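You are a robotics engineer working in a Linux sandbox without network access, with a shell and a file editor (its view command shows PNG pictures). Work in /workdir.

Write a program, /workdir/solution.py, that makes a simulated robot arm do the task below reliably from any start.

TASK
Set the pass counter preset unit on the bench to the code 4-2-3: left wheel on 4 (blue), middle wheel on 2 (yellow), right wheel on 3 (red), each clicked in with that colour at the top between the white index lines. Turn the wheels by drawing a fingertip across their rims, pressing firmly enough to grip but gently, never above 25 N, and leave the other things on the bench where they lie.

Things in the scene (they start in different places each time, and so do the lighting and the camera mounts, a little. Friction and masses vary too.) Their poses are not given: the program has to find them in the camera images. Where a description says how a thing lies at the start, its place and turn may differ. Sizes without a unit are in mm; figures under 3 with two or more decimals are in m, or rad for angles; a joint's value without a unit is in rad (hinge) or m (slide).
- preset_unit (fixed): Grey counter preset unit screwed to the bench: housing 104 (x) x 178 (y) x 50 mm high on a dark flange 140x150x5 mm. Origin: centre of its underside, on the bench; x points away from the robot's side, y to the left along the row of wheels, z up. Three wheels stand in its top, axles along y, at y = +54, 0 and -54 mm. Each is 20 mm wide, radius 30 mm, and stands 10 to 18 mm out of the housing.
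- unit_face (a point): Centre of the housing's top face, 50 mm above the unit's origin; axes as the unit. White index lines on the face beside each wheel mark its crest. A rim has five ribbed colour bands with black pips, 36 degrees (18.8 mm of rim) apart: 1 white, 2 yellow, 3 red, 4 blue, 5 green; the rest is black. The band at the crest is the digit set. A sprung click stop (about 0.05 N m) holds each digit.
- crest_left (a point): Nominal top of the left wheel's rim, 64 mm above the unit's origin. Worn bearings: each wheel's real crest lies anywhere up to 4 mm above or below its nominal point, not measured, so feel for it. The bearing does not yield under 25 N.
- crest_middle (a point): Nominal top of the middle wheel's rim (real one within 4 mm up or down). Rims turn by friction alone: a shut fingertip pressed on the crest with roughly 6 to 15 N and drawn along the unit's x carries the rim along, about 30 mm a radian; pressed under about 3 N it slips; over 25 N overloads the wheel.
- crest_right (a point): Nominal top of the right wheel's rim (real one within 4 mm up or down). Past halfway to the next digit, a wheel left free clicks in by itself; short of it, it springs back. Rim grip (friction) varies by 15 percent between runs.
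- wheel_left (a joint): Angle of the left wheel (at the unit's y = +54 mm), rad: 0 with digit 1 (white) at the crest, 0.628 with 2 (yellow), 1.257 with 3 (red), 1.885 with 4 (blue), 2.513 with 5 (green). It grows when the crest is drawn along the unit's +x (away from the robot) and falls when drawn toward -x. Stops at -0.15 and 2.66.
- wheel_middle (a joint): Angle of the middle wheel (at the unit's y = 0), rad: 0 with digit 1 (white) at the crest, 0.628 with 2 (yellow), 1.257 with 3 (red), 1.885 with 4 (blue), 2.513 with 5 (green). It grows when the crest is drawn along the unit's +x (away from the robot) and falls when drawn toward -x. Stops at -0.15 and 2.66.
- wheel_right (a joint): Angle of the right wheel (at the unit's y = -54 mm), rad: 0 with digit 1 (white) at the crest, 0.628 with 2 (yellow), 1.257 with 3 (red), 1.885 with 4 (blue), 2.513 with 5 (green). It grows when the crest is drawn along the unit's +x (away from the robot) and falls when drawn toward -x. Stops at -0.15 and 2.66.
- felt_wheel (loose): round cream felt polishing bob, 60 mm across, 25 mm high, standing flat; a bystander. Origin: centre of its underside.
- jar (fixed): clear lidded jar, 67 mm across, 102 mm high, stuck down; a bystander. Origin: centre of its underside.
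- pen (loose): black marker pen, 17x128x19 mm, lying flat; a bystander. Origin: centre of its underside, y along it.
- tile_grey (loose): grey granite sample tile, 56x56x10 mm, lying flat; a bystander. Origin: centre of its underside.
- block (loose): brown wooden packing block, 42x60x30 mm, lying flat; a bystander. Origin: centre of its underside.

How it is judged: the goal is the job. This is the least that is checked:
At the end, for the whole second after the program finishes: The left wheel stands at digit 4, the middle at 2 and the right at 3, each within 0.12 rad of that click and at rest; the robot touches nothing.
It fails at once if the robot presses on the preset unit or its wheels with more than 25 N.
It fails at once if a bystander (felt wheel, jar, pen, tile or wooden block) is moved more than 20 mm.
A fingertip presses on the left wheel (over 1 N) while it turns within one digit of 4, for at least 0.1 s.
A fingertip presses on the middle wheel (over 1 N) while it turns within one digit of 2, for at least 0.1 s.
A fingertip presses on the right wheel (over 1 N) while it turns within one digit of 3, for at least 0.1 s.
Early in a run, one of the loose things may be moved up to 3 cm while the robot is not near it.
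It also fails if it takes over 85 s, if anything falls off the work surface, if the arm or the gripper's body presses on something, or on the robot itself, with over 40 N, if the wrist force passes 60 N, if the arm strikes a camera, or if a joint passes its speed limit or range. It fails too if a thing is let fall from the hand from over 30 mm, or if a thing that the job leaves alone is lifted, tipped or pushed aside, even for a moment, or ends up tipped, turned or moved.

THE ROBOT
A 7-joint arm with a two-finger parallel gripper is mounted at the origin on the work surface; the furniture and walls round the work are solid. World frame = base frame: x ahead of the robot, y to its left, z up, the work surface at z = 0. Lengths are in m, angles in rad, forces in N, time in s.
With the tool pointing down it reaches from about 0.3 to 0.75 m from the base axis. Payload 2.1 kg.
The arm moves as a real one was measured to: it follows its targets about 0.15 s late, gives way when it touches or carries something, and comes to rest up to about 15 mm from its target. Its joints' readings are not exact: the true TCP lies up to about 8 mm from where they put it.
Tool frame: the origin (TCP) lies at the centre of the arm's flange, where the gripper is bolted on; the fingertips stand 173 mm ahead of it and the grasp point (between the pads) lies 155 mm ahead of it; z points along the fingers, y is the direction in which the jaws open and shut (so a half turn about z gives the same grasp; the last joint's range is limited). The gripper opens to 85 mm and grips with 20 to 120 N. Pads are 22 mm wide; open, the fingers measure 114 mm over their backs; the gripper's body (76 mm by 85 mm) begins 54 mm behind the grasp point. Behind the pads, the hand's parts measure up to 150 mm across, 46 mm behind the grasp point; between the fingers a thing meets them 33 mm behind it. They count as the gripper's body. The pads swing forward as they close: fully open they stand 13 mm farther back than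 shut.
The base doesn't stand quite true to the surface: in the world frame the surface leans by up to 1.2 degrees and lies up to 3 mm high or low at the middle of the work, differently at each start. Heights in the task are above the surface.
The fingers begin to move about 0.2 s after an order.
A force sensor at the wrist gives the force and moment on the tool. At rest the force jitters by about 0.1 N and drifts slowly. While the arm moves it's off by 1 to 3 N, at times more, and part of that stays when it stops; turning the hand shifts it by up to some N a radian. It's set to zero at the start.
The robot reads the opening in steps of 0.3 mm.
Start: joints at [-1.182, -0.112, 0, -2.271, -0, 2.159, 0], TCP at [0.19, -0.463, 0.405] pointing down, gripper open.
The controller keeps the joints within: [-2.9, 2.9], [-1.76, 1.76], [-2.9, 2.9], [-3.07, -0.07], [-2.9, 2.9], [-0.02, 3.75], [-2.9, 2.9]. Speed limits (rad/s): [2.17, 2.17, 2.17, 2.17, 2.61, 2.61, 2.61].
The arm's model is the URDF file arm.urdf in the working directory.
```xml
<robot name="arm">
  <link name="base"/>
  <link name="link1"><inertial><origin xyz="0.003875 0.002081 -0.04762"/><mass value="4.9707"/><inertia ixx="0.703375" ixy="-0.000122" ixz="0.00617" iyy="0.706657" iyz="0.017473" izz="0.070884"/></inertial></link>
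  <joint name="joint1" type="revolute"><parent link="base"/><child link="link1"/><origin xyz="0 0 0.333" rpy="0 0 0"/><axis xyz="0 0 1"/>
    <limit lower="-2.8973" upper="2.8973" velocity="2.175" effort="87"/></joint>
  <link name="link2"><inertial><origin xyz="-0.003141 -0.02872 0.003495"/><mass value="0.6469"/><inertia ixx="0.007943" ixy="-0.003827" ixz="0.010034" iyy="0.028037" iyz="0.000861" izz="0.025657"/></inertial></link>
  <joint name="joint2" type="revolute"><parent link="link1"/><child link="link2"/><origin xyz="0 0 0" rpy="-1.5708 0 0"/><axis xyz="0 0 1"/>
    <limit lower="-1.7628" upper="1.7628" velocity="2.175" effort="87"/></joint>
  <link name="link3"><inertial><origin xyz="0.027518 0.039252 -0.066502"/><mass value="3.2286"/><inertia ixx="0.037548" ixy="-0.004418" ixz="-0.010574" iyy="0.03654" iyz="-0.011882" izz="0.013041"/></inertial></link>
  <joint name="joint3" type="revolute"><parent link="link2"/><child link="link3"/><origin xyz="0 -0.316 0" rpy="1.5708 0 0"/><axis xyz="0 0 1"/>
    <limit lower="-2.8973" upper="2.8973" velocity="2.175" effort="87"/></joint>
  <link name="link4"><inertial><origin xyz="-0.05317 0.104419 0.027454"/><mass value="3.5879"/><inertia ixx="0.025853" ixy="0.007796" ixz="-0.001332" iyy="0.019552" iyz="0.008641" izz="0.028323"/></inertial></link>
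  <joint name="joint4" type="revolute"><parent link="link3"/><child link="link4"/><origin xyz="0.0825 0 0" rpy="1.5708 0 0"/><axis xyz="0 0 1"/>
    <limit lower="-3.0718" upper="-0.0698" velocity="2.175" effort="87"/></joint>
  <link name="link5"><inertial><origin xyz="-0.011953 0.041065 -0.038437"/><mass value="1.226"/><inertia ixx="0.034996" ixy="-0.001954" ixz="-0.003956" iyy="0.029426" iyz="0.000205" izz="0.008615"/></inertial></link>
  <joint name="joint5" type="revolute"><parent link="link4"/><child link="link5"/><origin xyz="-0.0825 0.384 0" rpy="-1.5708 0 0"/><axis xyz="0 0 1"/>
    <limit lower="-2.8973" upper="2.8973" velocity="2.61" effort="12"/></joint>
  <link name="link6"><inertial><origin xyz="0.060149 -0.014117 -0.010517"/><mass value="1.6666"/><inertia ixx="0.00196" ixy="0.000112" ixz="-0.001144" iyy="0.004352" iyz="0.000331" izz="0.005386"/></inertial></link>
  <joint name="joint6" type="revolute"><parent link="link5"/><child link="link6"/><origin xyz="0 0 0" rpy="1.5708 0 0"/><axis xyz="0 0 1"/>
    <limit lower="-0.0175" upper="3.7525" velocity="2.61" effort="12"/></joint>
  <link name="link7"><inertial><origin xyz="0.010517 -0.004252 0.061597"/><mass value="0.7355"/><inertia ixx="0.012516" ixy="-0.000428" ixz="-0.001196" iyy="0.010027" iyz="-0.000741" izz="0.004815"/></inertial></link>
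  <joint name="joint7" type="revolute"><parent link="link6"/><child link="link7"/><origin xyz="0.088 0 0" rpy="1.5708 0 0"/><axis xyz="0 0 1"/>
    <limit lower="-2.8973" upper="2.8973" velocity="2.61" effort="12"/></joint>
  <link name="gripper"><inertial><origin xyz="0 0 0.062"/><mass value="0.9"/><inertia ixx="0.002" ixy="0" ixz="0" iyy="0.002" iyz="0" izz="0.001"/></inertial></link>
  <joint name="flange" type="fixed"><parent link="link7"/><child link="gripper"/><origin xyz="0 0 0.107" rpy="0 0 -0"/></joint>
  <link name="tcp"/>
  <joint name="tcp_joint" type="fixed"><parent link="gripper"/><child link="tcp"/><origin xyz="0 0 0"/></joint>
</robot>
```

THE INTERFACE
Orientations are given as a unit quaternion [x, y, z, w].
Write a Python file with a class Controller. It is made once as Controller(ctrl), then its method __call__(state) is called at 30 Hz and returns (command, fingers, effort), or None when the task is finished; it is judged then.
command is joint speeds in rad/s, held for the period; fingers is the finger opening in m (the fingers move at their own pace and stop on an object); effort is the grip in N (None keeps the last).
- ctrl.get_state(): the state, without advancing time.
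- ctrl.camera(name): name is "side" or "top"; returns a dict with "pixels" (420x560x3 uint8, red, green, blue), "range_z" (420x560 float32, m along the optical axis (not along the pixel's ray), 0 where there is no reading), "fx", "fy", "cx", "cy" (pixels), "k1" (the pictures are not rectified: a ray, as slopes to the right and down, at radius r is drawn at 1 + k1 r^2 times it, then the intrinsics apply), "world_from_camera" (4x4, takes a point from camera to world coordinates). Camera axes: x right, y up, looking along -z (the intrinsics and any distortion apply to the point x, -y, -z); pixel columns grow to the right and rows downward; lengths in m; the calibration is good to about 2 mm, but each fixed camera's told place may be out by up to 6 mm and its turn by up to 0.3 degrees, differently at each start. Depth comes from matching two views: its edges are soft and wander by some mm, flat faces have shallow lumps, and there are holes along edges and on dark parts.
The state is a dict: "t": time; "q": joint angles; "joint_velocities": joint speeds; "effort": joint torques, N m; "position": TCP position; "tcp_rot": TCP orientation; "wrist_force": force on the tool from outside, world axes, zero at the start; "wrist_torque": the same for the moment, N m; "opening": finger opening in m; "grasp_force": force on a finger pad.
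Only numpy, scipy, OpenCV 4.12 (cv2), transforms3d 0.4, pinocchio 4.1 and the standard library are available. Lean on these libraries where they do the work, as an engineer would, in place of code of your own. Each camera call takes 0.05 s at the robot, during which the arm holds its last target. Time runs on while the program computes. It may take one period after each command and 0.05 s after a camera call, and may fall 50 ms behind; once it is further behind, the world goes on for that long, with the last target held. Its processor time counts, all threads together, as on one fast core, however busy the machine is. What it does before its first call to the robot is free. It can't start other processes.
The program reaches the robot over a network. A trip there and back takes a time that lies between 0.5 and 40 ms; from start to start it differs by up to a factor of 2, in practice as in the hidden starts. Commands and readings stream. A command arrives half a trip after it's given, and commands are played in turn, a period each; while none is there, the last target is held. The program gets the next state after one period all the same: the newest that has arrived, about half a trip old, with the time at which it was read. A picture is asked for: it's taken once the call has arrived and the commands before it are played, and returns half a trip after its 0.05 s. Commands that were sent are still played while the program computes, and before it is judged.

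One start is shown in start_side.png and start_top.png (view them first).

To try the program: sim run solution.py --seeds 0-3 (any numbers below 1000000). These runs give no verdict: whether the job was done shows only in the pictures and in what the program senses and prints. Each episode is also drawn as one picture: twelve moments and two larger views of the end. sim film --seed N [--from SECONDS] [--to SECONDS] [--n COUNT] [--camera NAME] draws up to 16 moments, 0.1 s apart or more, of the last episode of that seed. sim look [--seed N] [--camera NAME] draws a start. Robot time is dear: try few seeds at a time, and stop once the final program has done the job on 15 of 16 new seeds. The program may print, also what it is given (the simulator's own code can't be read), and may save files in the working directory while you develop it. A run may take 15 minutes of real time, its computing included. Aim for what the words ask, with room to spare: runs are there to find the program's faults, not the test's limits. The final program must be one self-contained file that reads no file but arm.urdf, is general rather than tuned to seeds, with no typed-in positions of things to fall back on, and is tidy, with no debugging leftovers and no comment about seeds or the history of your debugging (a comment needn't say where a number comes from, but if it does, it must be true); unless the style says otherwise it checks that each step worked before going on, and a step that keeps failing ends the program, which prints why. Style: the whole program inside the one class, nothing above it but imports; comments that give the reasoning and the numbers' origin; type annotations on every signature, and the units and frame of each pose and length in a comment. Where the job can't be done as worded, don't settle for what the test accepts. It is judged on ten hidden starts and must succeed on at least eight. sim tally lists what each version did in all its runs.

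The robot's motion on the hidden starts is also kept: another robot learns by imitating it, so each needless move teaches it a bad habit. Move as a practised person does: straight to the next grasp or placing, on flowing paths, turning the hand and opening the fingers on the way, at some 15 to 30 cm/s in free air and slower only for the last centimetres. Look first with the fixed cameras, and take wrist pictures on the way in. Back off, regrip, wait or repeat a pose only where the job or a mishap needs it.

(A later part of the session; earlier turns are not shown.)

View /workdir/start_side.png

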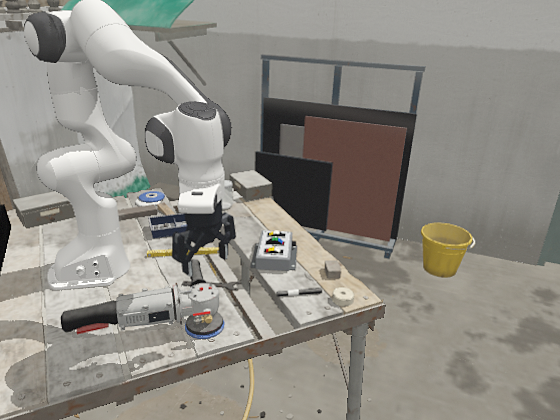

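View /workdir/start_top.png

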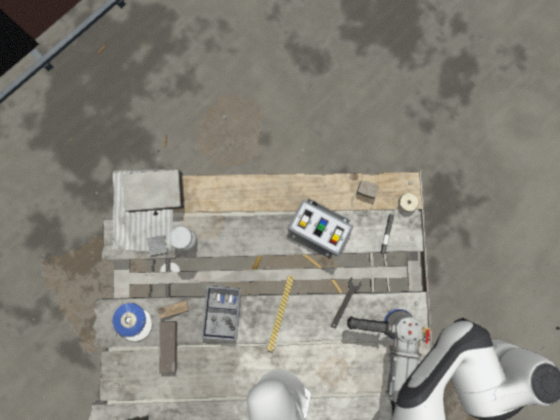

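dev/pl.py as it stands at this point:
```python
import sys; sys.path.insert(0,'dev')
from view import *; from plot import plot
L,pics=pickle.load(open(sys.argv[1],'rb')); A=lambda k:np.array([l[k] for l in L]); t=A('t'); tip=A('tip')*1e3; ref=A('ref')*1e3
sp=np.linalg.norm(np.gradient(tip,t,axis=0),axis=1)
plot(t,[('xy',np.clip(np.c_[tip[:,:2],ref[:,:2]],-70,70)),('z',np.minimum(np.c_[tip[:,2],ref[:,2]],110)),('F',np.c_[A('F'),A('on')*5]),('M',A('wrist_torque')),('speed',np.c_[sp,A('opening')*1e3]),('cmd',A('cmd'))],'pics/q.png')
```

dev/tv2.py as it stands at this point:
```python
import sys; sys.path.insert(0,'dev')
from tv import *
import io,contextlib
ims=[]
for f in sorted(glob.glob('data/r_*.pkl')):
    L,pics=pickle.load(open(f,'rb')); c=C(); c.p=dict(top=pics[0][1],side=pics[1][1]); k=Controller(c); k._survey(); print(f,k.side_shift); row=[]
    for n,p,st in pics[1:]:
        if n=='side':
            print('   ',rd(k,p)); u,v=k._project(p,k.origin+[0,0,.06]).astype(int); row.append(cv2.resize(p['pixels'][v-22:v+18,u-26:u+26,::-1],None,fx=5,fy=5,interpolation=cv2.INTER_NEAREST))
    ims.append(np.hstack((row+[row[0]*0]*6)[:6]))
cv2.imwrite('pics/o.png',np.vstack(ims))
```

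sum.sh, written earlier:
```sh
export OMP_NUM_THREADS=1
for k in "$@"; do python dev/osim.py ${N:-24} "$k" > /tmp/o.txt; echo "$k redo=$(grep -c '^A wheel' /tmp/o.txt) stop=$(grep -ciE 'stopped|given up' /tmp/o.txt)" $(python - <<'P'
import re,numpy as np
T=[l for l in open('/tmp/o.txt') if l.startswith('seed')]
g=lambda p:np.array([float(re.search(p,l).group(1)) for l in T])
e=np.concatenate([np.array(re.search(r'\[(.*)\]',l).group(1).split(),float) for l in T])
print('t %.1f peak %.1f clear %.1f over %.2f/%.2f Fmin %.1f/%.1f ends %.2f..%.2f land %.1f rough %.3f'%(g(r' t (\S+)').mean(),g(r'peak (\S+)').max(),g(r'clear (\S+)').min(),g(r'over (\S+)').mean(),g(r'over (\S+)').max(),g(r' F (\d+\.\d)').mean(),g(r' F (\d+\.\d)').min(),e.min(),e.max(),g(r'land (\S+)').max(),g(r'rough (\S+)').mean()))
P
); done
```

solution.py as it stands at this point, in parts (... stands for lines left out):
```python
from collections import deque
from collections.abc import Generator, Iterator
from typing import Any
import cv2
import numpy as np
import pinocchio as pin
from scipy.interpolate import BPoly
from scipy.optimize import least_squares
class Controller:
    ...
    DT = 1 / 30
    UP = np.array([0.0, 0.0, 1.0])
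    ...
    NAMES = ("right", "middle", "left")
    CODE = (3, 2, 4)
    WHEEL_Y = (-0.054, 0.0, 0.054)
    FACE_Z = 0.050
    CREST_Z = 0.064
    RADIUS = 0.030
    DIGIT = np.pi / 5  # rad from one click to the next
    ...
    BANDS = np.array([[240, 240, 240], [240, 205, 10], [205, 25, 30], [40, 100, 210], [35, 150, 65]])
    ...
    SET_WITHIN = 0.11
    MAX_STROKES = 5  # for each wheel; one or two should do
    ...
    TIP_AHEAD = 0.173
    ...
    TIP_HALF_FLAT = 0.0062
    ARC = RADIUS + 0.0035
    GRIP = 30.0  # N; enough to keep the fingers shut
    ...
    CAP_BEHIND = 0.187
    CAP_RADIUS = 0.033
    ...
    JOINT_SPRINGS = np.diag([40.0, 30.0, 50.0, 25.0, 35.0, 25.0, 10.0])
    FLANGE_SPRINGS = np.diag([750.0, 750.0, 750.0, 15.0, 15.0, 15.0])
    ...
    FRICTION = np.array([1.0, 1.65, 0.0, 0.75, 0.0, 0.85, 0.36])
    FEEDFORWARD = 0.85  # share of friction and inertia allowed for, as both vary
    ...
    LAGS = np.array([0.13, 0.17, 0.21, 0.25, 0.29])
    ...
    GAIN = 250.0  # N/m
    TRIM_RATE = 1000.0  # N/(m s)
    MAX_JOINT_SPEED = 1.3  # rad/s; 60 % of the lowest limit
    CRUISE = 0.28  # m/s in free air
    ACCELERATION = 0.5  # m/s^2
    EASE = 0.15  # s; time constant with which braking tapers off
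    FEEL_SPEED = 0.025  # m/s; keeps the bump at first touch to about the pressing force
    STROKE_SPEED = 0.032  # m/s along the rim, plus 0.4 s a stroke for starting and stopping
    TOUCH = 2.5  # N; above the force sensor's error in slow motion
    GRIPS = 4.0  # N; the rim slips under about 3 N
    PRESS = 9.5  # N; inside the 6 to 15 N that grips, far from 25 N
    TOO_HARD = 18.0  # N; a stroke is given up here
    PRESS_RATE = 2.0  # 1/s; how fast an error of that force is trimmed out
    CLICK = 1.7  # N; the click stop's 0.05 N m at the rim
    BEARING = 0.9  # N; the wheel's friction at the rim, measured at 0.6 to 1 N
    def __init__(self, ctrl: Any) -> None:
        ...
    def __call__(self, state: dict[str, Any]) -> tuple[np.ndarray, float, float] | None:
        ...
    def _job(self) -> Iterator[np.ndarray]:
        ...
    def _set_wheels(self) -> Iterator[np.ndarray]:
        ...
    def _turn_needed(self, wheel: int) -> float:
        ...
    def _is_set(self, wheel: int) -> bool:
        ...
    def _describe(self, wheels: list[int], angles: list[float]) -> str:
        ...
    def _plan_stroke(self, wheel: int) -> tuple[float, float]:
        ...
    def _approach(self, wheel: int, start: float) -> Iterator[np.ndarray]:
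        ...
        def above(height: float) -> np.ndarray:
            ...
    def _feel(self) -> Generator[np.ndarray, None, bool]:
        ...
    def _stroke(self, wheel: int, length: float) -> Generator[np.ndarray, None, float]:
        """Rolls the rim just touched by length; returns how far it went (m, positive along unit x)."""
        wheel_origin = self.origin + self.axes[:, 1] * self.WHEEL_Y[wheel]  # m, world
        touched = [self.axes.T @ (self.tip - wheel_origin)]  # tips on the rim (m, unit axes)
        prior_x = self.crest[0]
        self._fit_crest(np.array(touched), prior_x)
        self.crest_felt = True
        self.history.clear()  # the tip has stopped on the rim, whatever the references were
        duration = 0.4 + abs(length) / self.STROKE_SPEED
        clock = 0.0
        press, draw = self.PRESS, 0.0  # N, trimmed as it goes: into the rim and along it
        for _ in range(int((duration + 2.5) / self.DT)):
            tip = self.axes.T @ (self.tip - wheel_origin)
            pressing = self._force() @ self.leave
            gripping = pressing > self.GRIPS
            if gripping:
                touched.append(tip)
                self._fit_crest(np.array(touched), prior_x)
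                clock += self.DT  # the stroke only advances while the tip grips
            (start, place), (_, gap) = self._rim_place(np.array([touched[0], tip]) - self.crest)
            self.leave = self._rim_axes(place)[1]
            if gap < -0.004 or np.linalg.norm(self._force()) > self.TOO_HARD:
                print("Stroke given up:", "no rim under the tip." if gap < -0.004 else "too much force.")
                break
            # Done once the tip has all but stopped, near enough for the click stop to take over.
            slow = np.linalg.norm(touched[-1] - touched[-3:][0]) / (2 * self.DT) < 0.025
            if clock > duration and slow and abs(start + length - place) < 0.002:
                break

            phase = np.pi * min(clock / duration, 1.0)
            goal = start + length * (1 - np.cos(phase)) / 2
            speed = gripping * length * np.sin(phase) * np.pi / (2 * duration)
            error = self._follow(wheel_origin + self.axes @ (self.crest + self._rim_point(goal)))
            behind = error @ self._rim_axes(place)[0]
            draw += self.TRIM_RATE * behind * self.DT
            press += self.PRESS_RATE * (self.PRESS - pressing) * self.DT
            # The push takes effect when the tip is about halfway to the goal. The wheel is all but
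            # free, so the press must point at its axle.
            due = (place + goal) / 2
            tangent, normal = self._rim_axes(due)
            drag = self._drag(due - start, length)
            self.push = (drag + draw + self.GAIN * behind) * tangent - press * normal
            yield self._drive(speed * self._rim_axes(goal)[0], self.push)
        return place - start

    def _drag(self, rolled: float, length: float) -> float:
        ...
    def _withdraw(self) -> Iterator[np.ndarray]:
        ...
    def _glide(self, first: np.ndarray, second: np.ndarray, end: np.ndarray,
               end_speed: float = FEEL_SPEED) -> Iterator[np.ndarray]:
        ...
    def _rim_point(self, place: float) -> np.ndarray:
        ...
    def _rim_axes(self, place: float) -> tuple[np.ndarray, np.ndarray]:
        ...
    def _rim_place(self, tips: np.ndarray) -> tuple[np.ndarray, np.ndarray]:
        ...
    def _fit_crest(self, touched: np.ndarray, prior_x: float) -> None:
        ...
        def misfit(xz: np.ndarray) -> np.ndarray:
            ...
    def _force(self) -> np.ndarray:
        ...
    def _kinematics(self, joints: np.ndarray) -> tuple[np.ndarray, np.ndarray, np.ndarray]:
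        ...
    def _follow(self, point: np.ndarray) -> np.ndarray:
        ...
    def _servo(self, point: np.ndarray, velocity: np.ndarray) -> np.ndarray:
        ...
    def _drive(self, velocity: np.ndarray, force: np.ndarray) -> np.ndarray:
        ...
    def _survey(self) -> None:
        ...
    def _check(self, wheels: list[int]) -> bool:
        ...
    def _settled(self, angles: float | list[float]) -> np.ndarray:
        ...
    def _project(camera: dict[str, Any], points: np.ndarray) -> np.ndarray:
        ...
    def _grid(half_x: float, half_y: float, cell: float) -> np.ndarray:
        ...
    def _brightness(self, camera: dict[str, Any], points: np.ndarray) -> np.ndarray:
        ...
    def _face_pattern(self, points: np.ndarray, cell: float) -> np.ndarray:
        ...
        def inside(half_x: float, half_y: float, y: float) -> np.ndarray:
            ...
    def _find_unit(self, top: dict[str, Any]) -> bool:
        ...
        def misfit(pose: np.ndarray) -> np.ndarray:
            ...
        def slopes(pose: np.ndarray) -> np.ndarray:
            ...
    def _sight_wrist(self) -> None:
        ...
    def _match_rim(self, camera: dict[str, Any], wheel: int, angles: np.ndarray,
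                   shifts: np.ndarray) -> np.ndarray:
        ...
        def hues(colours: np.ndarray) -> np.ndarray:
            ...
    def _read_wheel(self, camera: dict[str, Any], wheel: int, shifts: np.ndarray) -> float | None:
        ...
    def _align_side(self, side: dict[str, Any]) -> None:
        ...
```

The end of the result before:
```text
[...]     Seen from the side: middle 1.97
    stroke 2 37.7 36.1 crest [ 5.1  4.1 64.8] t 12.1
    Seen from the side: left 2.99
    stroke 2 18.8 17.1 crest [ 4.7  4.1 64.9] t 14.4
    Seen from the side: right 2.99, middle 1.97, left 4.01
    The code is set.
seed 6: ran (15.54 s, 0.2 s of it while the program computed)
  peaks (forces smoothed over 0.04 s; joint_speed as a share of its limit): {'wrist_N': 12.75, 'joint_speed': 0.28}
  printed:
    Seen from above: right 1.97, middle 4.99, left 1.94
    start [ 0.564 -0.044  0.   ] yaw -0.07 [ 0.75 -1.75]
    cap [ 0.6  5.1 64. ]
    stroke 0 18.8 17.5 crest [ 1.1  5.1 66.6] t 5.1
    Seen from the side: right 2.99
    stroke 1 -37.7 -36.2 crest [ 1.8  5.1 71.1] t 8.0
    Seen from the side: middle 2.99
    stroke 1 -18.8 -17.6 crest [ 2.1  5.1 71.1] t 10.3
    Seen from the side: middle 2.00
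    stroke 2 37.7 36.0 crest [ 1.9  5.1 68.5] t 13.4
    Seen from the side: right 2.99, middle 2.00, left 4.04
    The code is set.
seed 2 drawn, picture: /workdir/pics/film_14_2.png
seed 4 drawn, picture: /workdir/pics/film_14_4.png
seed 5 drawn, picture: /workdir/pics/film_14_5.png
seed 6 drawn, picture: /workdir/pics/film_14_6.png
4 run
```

```bash
cd /workdir; python dev/pl.py data/r_624_*.pkl; OMP_NUM_THREADS=1 python dev/tv2.py >/dev/null
```

View /workdir/pics/q.png

View /workdir/pics/o.png

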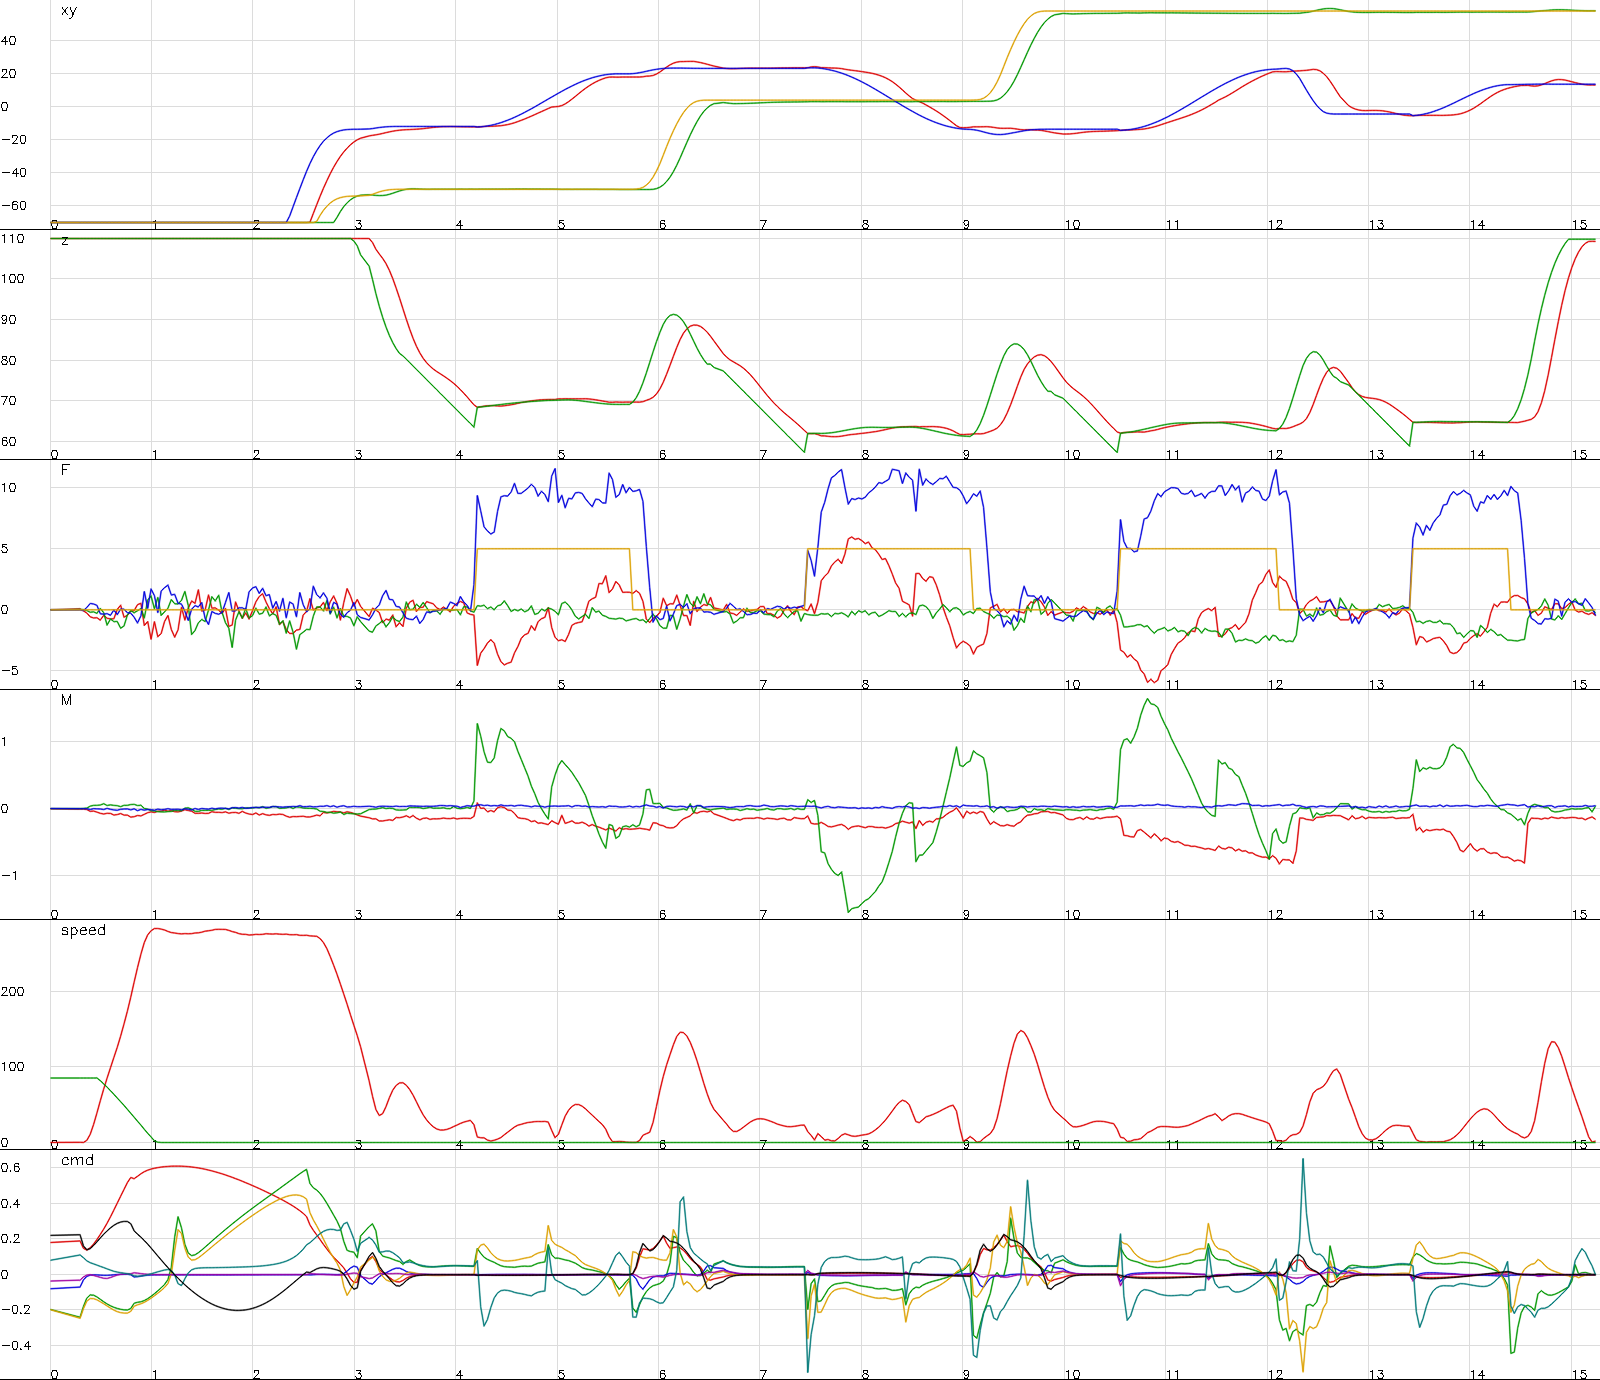

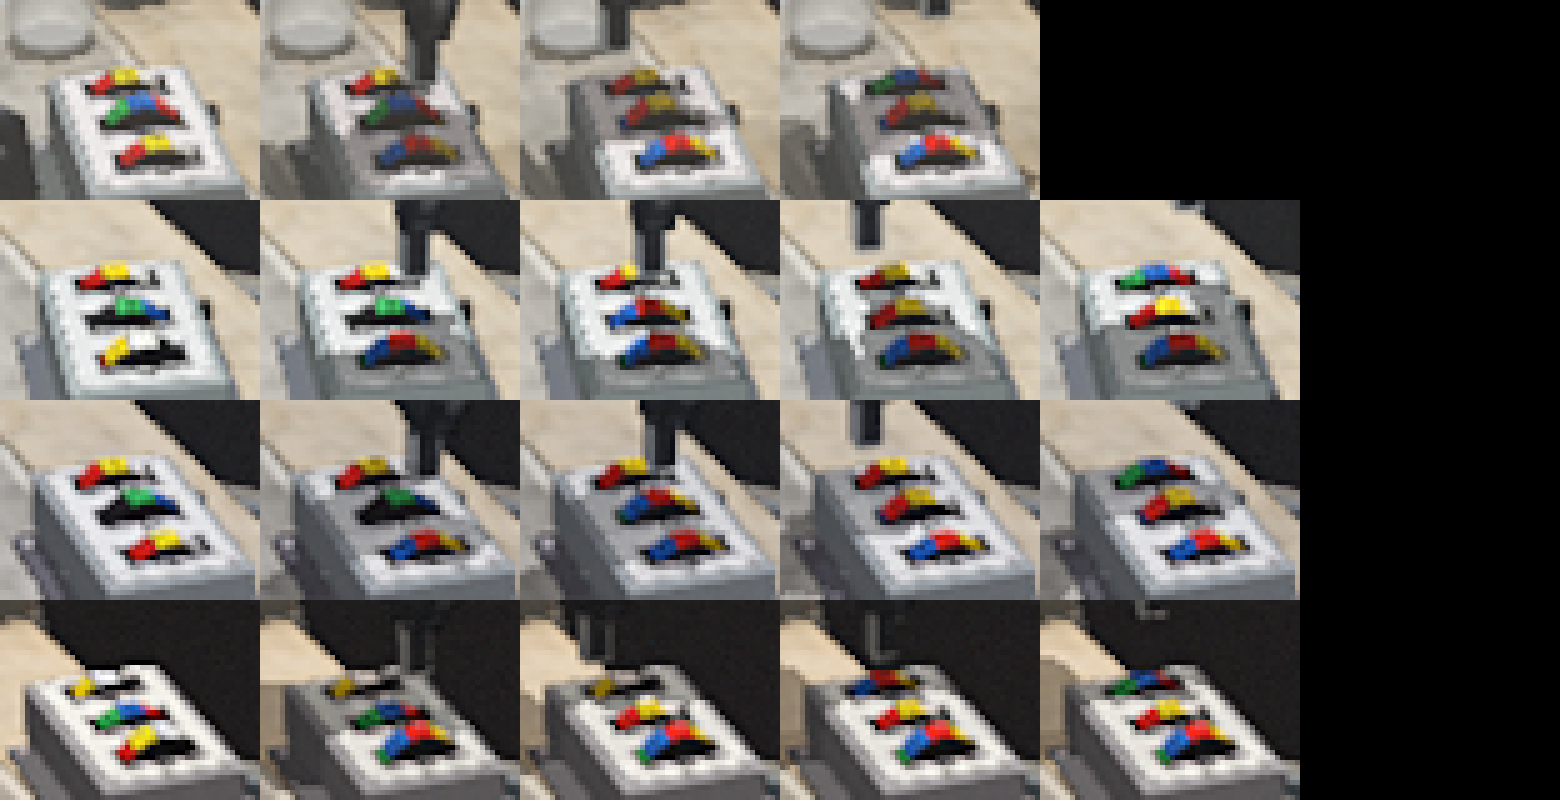

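```bash
cd /workdir; sed -i 's/abs(start + length - place) < 0.002:/abs(start + length - place) < 0.0025:/' solution.py; sed -n '/- vision/,$p' solution.py; N=24 bash dev/sum.sh ""; sim run solution.py --seeds 100-107
```

```text
    # ---------------------------------------------------------------- vision

    def _survey(self) -> None:
        """Finds the unit, reads its wheels from above and aligns the side camera with them."""
        for _ in range(3):
            top = self.ctrl.camera("top")
            if self._find_unit(top):
                readings = [self._read_wheel(top, w, np.zeros((1, 2))) for w in range(3)]
                if None not in readings:
                    print("Seen from above:", self._describe([0, 1, 2], readings))
                    self.angles = self._settled(readings)
                    self._align_side(self.ctrl.camera("side"))
                    return
        raise RuntimeError("the top camera shows no unit with three readable wheels")

    def _check(self, wheels: list[int]) -> bool:
        """Reads these wheels from the side; returns whether they stand where they should by now."""
        # A crest 4 mm off moves by 1.1 pixels, and the common shift may be off by as much.
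        shifts = self.side_shift + np.arange(-2.25, 2.3, 0.25)[:, None] * [0, 1]
        for _ in range(3):
            side = self.ctrl.camera("side")
            readings = [self._read_wheel(side, w, shifts) for w in wheels]
            if None not in readings:
                break
        else:
            raise RuntimeError("the side camera cannot read the wheels")
        print("Seen from the side:", self._describe(wheels, readings))
        angles = self._settled(readings)
        miss = np.abs(angles - self.angles[wheels]).max()
        self.angles[wheels] = angles
        if miss > 0.8 * self.DIGIT:
            self.crest_felt = False  # the tip may have missed the rim: sight and feel afresh
        return miss < self.SET_WITHIN

    def _settled(self, angles: float | list[float]) -> np.ndarray:
        """Where wheels found at these angles (rad) really stand: near a click, they are in it."""
        clicks = np.round(np.array(angles) / self.DIGIT) * self.DIGIT
        return np.where(abs(angles - clicks) < self.SET_WITHIN, clicks, angles)

    @staticmethod
    def _project(camera: dict[str, Any], points: np.ndarray) -> np.ndarray:
        """Pixel columns and rows of points (m, world)."""
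        pose = camera["world_from_camera"]
        local = (points - pose[:3, 3]) @ pose[:3, :3]
        slopes = local[..., :2] / local[..., 2:] * [-1, 1]
        slopes *= 1 + camera["k1"] * (slopes**2).sum(axis=-1, keepdims=True)
        return (slopes * [camera["fx"], camera["fy"]] + [camera["cx"], camera["cy"]]).astype(np.float32)

    @staticmethod
    def _grid(half_x: float, half_y: float, cell: float) -> np.ndarray:
        """Level points (m) round the origin, with x down the rows and y along them."""
        rows, columns = round(half_x / cell), round(half_y / cell)
        x, y = np.mgrid[-rows:rows + 1, -columns:columns + 1] * cell
        return np.dstack([x, y, np.zeros_like(x)])

    def _brightness(self, camera: dict[str, Any], points: np.ndarray) -> np.ndarray:
        """The darkest colour channel at a grid of points (m, world): high only on pale things."""
        pixels = self._project(camera, points)
        return cv2.remap(camera["pixels"], pixels, None, cv2.INTER_CUBIC).min(axis=2).astype(np.float32)

    def _face_pattern(self, points: np.ndarray, cell: float) -> np.ndarray:
        """The unit's brightness from above at a grid of points (m, unit frame), cell (m) apart.

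        Measured in top pictures: a pale 96 x 170 mm plate with a grey edge and 57 x 25 mm slots.
        """
        def inside(half_x: float, half_y: float, y: float) -> np.ndarray:
            depth = np.minimum(half_x - abs(points[..., 0]), half_y - abs(points[..., 1] - y))
            return np.clip(0.5 + depth / cell, 0, 1)

        slots = sum(inside(0.0285, 0.0125, y) for y in self.WHEEL_Y)
        return (0.45 + 0.55 * inside(0.048, 0.085, 0.0) - 0.8 * slots).astype(np.float32)

    def _find_unit(self, top: dict[str, Any]) -> bool:
        """Sets the unit's pose by matching its face in the top picture; False if nothing fits.

        The face is taken at its nominal height: seen from so nearly above, that is better than
        the depth picture, which can be a centimetre off.
        """
        cell = 0.004
        area = self._grid(0.40, 0.70, cell) + [0.5, 0.0, self.FACE_Z]  # the reach ahead of the robot
        view = self._brightness(top, area)
        patch = self._grid(0.096, 0.096, cell)
        matches = []
        for yaw in np.radians(np.arange(-84, 85, 7)):  # its x points away from the robot
            pattern = self._face_pattern(patch @ pin.rpy.rpyToMatrix(0, 0, yaw), cell)
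            _, score, _, corner = cv2.minMaxLoc(cv2.matchTemplate(view, pattern, cv2.TM_CCOEFF_NORMED))
            matches.append((score, *area[corner[1] + len(patch) // 2, corner[0] + len(patch) // 2, :2], yaw))

        # Refine on the plate and the slots' edges; the wheels' own colours would pull the fit.
        cell = 0.002
        face = self._grid(0.052, 0.088, cell)
        pattern = cv2.GaussianBlur(self._face_pattern(face, cell), (0, 0), 1.0)
        from_wheel = abs(face[..., 1, None] - self.WHEEL_Y).min(axis=-1)
        used = (from_wheel > 0.011) | (abs(face[..., 0]) > 0.027)
        pattern = (pattern[used] - pattern[used].mean()) / pattern[used].std()

        def misfit(pose: np.ndarray) -> np.ndarray:
            points = face @ pin.rpy.rpyToMatrix(0, 0, pose[2]).T + [pose[0], pose[1], self.FACE_Z]
            seen = self._brightness(top, points)[used].astype(float)
            return (seen - seen.mean()) / (seen.std() + 1e-6) - pattern

        def slopes(pose: np.ndarray) -> np.ndarray:
            steps = np.diag([0.001, 0.001, 0.01])  # a third of a pixel
            return np.array([(misfit(pose + s) - misfit(pose - s)) / (2 * s.sum()) for s in steps]).T

        fit = least_squares(misfit, max(matches)[1:], slopes, method="lm", max_nfev=8)
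        self.origin = np.array([fit.x[0], fit.x[1], 0.0])
        self.axes = pin.rpy.rpyToMatrix(0, 0, fit.x[2])
        return 1 - np.mean(fit.fun**2) / 2 > 0.7  # the correlation of picture and pattern

    def _sight_wrist(self) -> None:
        """Moves the crests' place by how far the wrist is seen from where its readings put it.

        Camera and arm together can be out by 20 mm, too much for a rim 20 mm wide. With the wrist
        over the unit, the same camera sees both in the same direction and most of that cancels.
        """
        cell, search = 0.001, 0.025
        radius = np.linalg.norm(self._grid(0.040, 0.040, cell), axis=2)
        disc = np.clip(0.5 + (radius - self.CAP_RADIUS) / 0.003, 0, 1).astype(np.float32)
        for _ in range(3):
            top = self.ctrl.camera("top")
            tip, rotation, _ = self._kinematics(self.ctrl.get_state()["q"])
            cap = tip - (self.TIP_AHEAD + self.CAP_BEHIND) * rotation[:, 2]
            view = self._brightness(top, cap + self._grid(0.040 + search, 0.040 + search, cell))
            scores = cv2.matchTemplate(view, disc, cv2.TM_CCOEFF_NORMED,
                                       mask=(radius < 0.040).astype(np.float32))
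            _, score, _, corner = cv2.minMaxLoc(scores)
            if score > 0.6:
                offset = np.array(corner[::-1]) * cell - search
                self.crest[:2] = -self.axes[:2, :2].T @ offset
                return
        raise RuntimeError("the top camera does not show the wrist where it should be")

    def _match_rim(self, camera: dict[str, Any], wheel: int, angles: np.ndarray,
                   shifts: np.ndarray) -> np.ndarray:
        """How well a wheel's colours fit (at most 1), for each shift (pixels) and angle (rad).

        A band is only some five pixels long, so the rim is drawn as the camera would blur it and
        compared as a whole. Leaving out grey and scale makes this blind to the arm's shadow.
        """
        around = np.linspace(-1.0, 1.0, 101)  # rad from the crest: the part out of the housing
        normals = np.c_[np.sin(around), np.zeros_like(around), np.cos(around)] @ self.axes.T
        axle = self.origin + self.axes @ [0, self.WHEEL_Y[wheel], self.CREST_Z - self.RADIUS]
        across = np.linspace(-0.0086, 0.0086, 7)[:, None] * self.axes[:, 1]  # 7 strips of 20/7 mm
        drawn = self._project(camera, axle + self.RADIUS * normals[:, None] + across)
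        to_camera = camera["world_from_camera"][:3, 3] - axle
        facing = np.maximum(normals @ to_camera, 0)

        low, high = drawn.min(axis=(0, 1)).astype(int) - 2, drawn.max(axis=(0, 1)).astype(int) + 4
        pixels = np.mgrid[low[0]:high[0], low[1]:high[1]].reshape(2, -1).T.astype(np.float32)
        squared = ((drawn[:, :, None] - pixels) ** 2).sum(axis=-1)
        near = squared[facing > 0].min(axis=(0, 1)) < 1.5**2  # pixels on or beside the rim
        cover = facing[:, None] * np.exp(-squared[..., near] / (2 * 0.55**2)).sum(axis=1)

        band = (angles[:, None] - around) / self.DIGIT
        share = np.clip(0.5 + (0.5 - abs(band[..., None] - np.arange(5))) * self.DIGIT / 0.02, 0, 1)
        expected = cover.T @ (share @ self.BANDS)
        spots = (pixels[near] + shifts[:, None]).astype(np.float32)
        seen = cv2.remap(camera["pixels"], spots, None, cv2.INTER_LINEAR).astype(np.float32)

        def hues(colours: np.ndarray) -> np.ndarray:
            rows = (colours - colours.mean(axis=-1, keepdims=True)).reshape(len(colours), -1)
            return rows / (np.linalg.norm(rows, axis=1, keepdims=True) + 1e-6)

        return hues(seen) @ hues(expected).T

    def _read_wheel(self, camera: dict[str, Any], wheel: int, shifts: np.ndarray) -> float | None:
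        """The wheel's angle (rad) at the best of these shifts (pixels); None if none fits."""
        angles = np.arange(-0.15, 2.67, 0.02)  # from stop to stop
        scores = self._match_rim(camera, wheel, angles, shifts).max(axis=0)
        return float(angles[scores.argmax()]) if scores.max() > 0.6 else None  # true fits reach 0.9

    def _align_side(self, side: dict[str, Any]) -> None:
        """Finds the shift (pixels) at which the side camera shows the wheels as read from above."""
        steps = np.arange(-8, 8.1, 0.25)  # both cameras' errors can add up to 27 mm, or 8 pixels
        shifts = np.stack(np.meshgrid(steps, steps), axis=-1).reshape(-1, 2)
        total = np.zeros((len(steps), len(steps)))
        for wheel in range(3):
            scores = self._match_rim(side, wheel, self.angles[[wheel]], shifts).reshape(total.shape)
            # Each wheel may sit a pixel higher or lower than the others.
            total += cv2.dilate(scores, np.ones((9, 1), np.uint8)) + 0.1 * scores
        self.side_shift = shifts[total.argmax()]
 redo=0 stop=0 t 16.3 peak 14.1 clear 3.6 over 0.03/0.09 Fmin 8.2/7.2 ends -0.07..0.06 land 2.2 rough 0.042
seed 100: ran (15.63 s, 0.12 s of it while the program computed)
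  peaks (forces smoothed over 0.04 s; joint_speed as a share of its limit): {'wrist_N': 13.32, 'joint_speed': 0.33}
  printed:
    Seen from above: right 1.94, middle 4.71, left 2.00
    Seen from the side: right 3.02
    Seen from the side: middle 3.02
    Seen from the side: middle 2.03
    Seen from the side: right 3.02, middle 2.03, left 4.04
    The code is set.
seed 101: ran (13.87 s, 0.05 s of it while the program computed)
  peaks (forces smoothed over 0.04 s; joint_speed as a share of its limit): {'wrist_N': 12.63, 'joint_speed': 0.28}
  printed:
    Seen from above: right 1.37, middle 3.98, left 1.94
    Seen from the side: right 2.96
    Seen from the side: middle 1.91
    Seen from the side: right 2.99, middle 1.91, left 3.98
    The code is set.
seed 102: ran (15.15 s, 0.14 s of it while the program computed)
  peaks (forces smoothed over 0.04 s; joint_speed as a share of its limit): {'wrist_N': 13.15, 'joint_speed': 0.3}
  printed:
    Seen from above: right 1.97, middle 4.45, left 1.97
    Seen from the side: right 3.02
    Seen from the side: middle 2.99
    Seen from the side: middle 2.00
    Seen from the side: right 2.99, middle 2.03, left 4.04
    The code is set.
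seed 103: ran (13.76 s, 0.13 s of it while the program computed)
  peaks (forces smoothed over 0.04 s; joint_speed as a share of its limit): {'wrist_N': 12.49, 'joint_speed': 0.28}
  printed:
    Seen from above: right 0.95, middle 4.01, left 1.97
    Seen from the side: right 2.99
    Seen from the side: middle 2.00
    Seen from the side: right 2.99, middle 2.00, left 3.98
    The code is set.
seed 104: ran (17.93 s, 0.08 s of it while the program computed)
  peaks (forces smoothed over 0.04 s; joint_speed as a share of its limit): {'wrist_N': 12.47, 'joint_speed': 0.27}
  printed:
    Seen from above: right 2.00, middle 4.99, left 0.95
    Seen from the side: right 3.02
    Seen from the side: middle 3.05
    Seen from the side: middle 2.03
    Seen from the side: left 3.02
    Seen from the side: right 3.02, middle 2.03, left 4.04
    The code is set.
seed 105: ran (15.82 s, 0.07 s of it while the program computed)
  peaks (forces smoothed over 0.04 s; joint_speed as a share of its limit): {'wrist_N': 12.1, 'joint_speed': 0.29}
  printed:
    Seen from above: right 1.94, middle 4.01, left 0.95
    Seen from the side: right 3.02
    Seen from the side: middle 2.00
    Seen from the side: left 2.96
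    Seen from the side: right 2.99, middle 2.00, left 4.01
    The code is set.
seed 106: ran (13.72 s, 0.13 s of it while the program computed)
  peaks (forces smoothed over 0.04 s; joint_speed as a share of its limit): {'wrist_N': 12.44, 'joint_speed': 0.28}
  printed:
    Seen from above: right 0.92, middle 3.98, left 1.94
    Seen from the side: right 2.96
    Seen from the side: middle 1.91
    Seen from the side: right 2.96, middle 1.91, left 3.98
    The code is set.
seed 107: ran (15.42 s, 0.12 s of it while the program computed)
  peaks (forces smoothed over 0.04 s; joint_speed as a share of its limit): {'wrist_N': 12.33, 'joint_speed': 0.28}
  printed:
    Seen from above: right 1.27, middle 3.98, left 1.43
    Seen from the side: right 2.99
    Seen from the side: middle 1.97
    Seen from the side: left 2.99
    Seen from the side: right 2.99, middle 1.97, left 4.01
    The code is set.
seed 100 drawn, picture: /workdir/pics/film_22_100.png
seed 101 drawn, picture: /workdir/pics/film_22_101.png
seed 102 drawn, picture: /workdir/pics/film_22_102.png
seed 103 drawn, picture: /workdir/pics/film_22_103.png
seed 104 drawn, picture: /workdir/pics/film_22_104.png
seed 105 drawn, picture: /workdir/pics/film_22_105.png
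seed 106 drawn, picture: /workdir/pics/film_22_106.png
seed 107 drawn, picture: /workdir/pics/film_22_107.png
8 run
```

```bash
cd /workdir; sim run solution.py --seeds 108-115 | grep -v "drawn"; sim tally; python - <<'E'
import sys; sys.path.insert(0,'dev')
import cv2,glob,numpy as np
ims=[]
for s in range(100,116):
    im=cv2.imread(sorted(glob.glob('pics/film_*_%d.png'%s))[-1]); side=im[675:,600:]
    r=side[170:290,230:370].astype(int); m=((r[...,2]-r[...,1]>50)&(r[...,2]>2*r[...,1])); v,u=np.median(np.argwhere(m),0).astype(int)+[170,230]
    c=cv2.resize(side[v-36:v+22,u-30:u+30],None,fx=6,fy=6,interpolation=cv2.INTER_CUBIC); cv2.putText(c,str(s),(5,20),0,.7,(255,0,255),2); ims.append(c)
cv2.imwrite('pics/ends.png',np.vstack([np.hstack(ims[i:i+4]) for i in range(0,16,4)]))
E
```

View /workdir/pics/ends.png

```text
seed 108: ran (15.97 s, 0.13 s of it while the program computed)
  peaks (forces smoothed over 0.04 s; joint_speed as a share of its limit): {'wrist_N': 12.26, 'joint_speed': 0.28}
  printed:
    Seen from above: right 0.92, middle 3.98, left 0.92
    Seen from the side: right 2.96
    Seen from the side: middle 1.97
    Seen from the side: left 2.96
    Seen from the side: right 2.96, middle 1.97, left 4.04
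    The code is set.
seed 109: ran (14.27 s, 0.12 s of it while the program computed)
  peaks (forces smoothed over 0.04 s; joint_speed as a share of its limit): {'wrist_N': 12.52, 'joint_speed': 0.32}
  printed:
    Seen from above: right 0.95, middle 4.01, left 1.97
    Seen from the side: right 2.99
    Seen from the side: middle 1.97
    Seen from the side: right 2.99, middle 1.97, left 4.01
    The code is set.
seed 110: ran (18.61 s, 0.13 s of it while the program computed)
  peaks (forces smoothed over 0.04 s; joint_speed as a share of its limit): {'wrist_N': 12.34, 'joint_speed': 0.28}
  printed:
    Seen from above: right 0.95, middle 4.96, left 0.95
    Seen from the side: right 3.02
    Seen from the side: middle 3.02
    Seen from the side: middle 2.00
    Seen from the side: left 2.99
    Seen from the side: right 3.02, middle 2.00, left 3.98
    The code is set.
seed 111: ran (12.77 s, 0.11 s of it while the program computed)
  peaks (forces smoothed over 0.04 s; joint_speed as a share of its limit): {'wrist_N': 12.72, 'joint_speed': 0.28}
  printed:
    Seen from above: right 1.94, middle 4.01, left 2.00
    Seen from the side: right 3.02
    Seen from the side: middle 1.97
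    Seen from the side: right 3.02, middle 1.97, left 4.04
    The code is set.
seed 112: ran (17.96 s, 0.07 s of it while the program computed)
  peaks (forces smoothed over 0.04 s; joint_speed as a share of its limit): {'wrist_N': 13.04, 'joint_speed': 0.3}
  printed:
    Seen from above: right 1.97, middle 4.45, left 0.95
    Seen from the side: right 2.99
    Seen from the side: middle 2.99
    Seen from the side: middle 1.97
    Seen from the side: left 2.99
    Seen from the side: right 2.99, middle 2.00, left 4.01
    The code is set.
seed 113: ran (17.83 s, 0.07 s of it while the program computed)
  peaks (forces smoothed over 0.04 s; joint_speed as a share of its limit): {'wrist_N': 13.25, 'joint_speed': 0.29}
  printed:
    Seen from above: right 1.46, middle 4.96, left 1.37
    Seen from the side: right 3.02
    Seen from the side: middle 2.99
    Seen from the side: middle 2.00
    Seen from the side: left 3.02
    Seen from the side: right 3.02, middle 2.03, left 4.01
    The code is set.
seed 114: ran (15.65 s, 0.09 s of it while the program computed)
  peaks (forces smoothed over 0.04 s; joint_speed as a share of its limit): {'wrist_N': 13.37, 'joint_speed': 0.29}
  printed:
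    Seen from above: right 1.30, middle 4.99, left 1.97
    Seen from the side: right 3.02
    Seen from the side: middle 3.02
    Seen from the side: middle 2.03
    Seen from the side: right 3.02, middle 2.00, left 4.01
    The code is set.
seed 115: ran (15.53 s, 0.09 s of it while the program computed)
  peaks (forces smoothed over 0.04 s; joint_speed as a share of its limit): {'wrist_N': 12.78, 'joint_speed': 0.29}
  printed:
    Seen from above: right 1.94, middle 4.01, left 0.95
    Seen from the side: right 3.02
    Seen from the side: middle 2.00
    Seen from the side: left 3.02
    Seen from the side: right 3.02, middle 2.00, left 4.07
    The code is set.
8 run
version 1, dev/grab.py: 6 runs, on seeds 0-5; peak wrist force 0 N, highest fall 0 mm, largest shift of a thing to be left alone 0 mm
version 2, dev/ident.py: 1 runs, on seeds 0; peak wrist force 16 N, highest fall 0 mm, largest shift of a thing to be left alone 0 mm
version 3, dev/logged.py: 3 runs, on seeds 1-3; peak wrist force 14 N, highest fall 0 mm, largest shift of a thing to be left alone 0 mm
version 4, dev/logged.py: 4 runs, on seeds 2,4-6; peak wrist force 13 N, highest fall 0 mm, largest shift of a thing to be left alone 0 mm
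version 5, solution.py as it stands: 16 runs, on seeds 100-115; peak wrist force 13 N, highest fall 0 mm, largest shift of a thing to be left alone 0 mm
```

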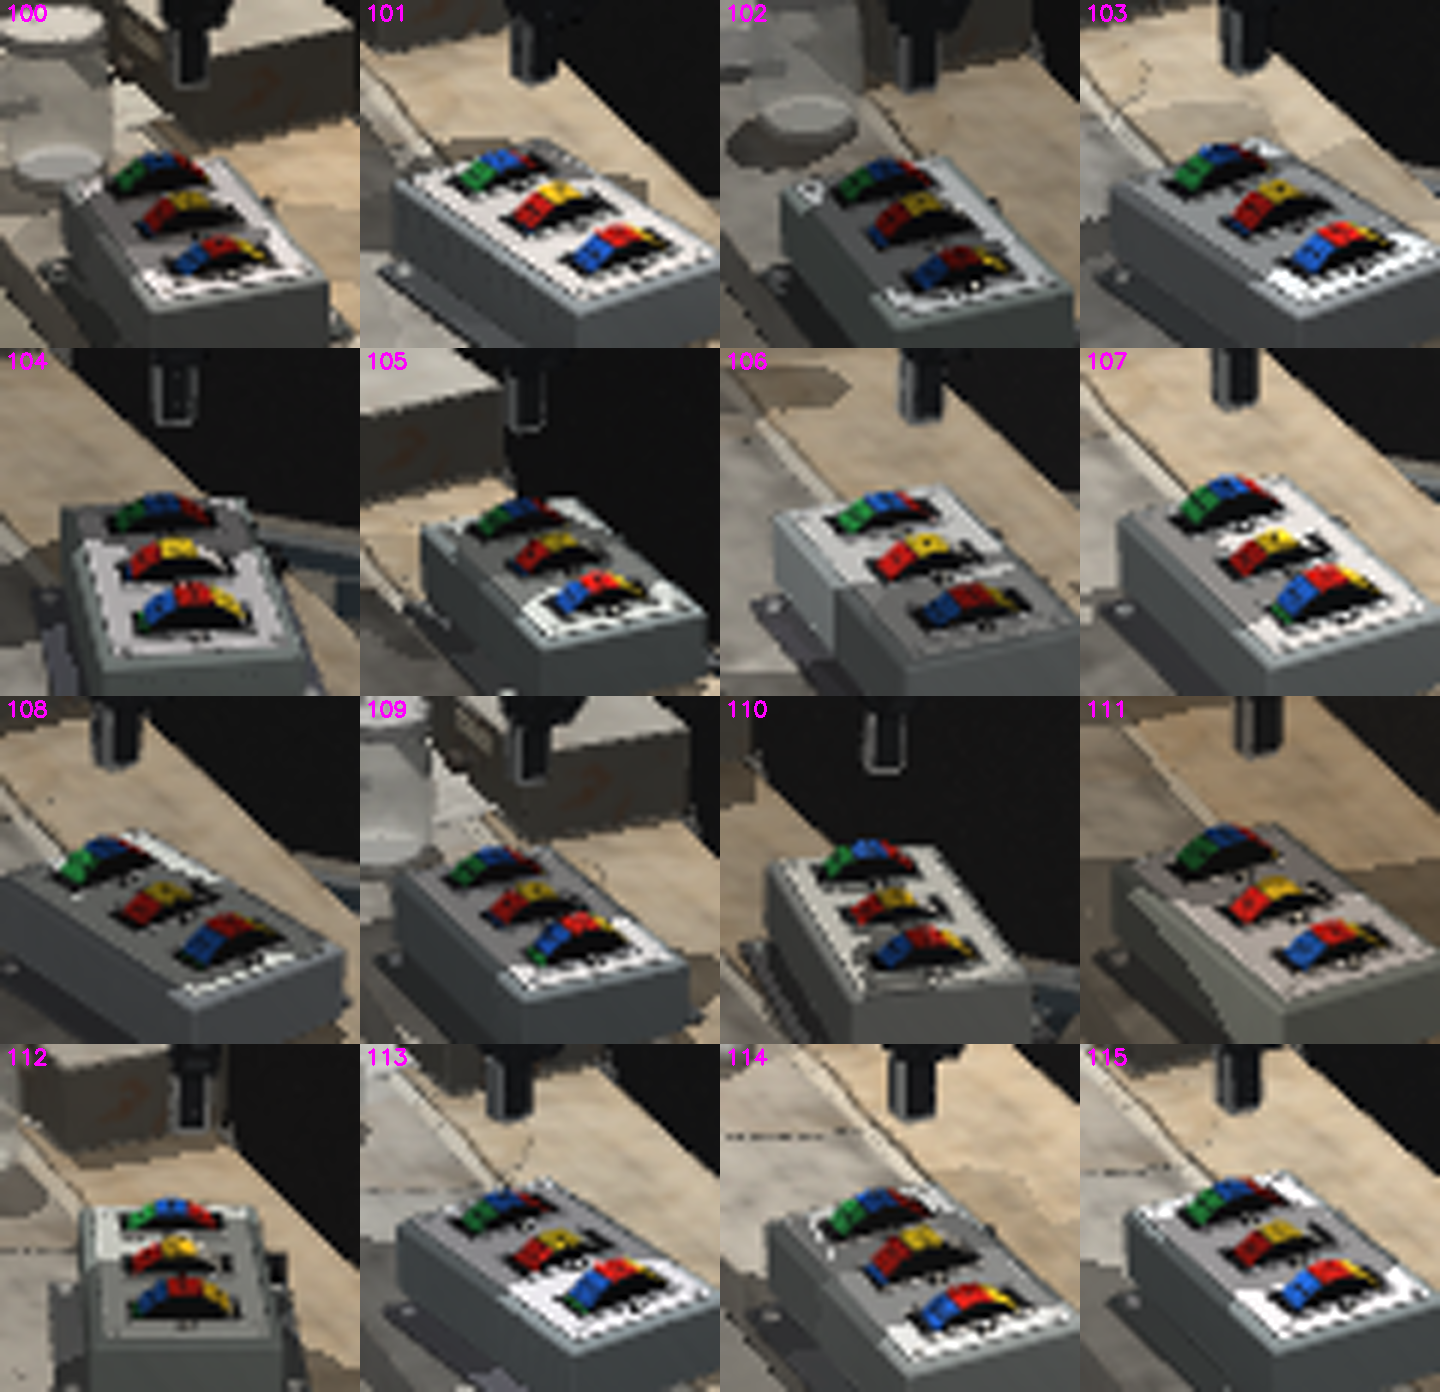

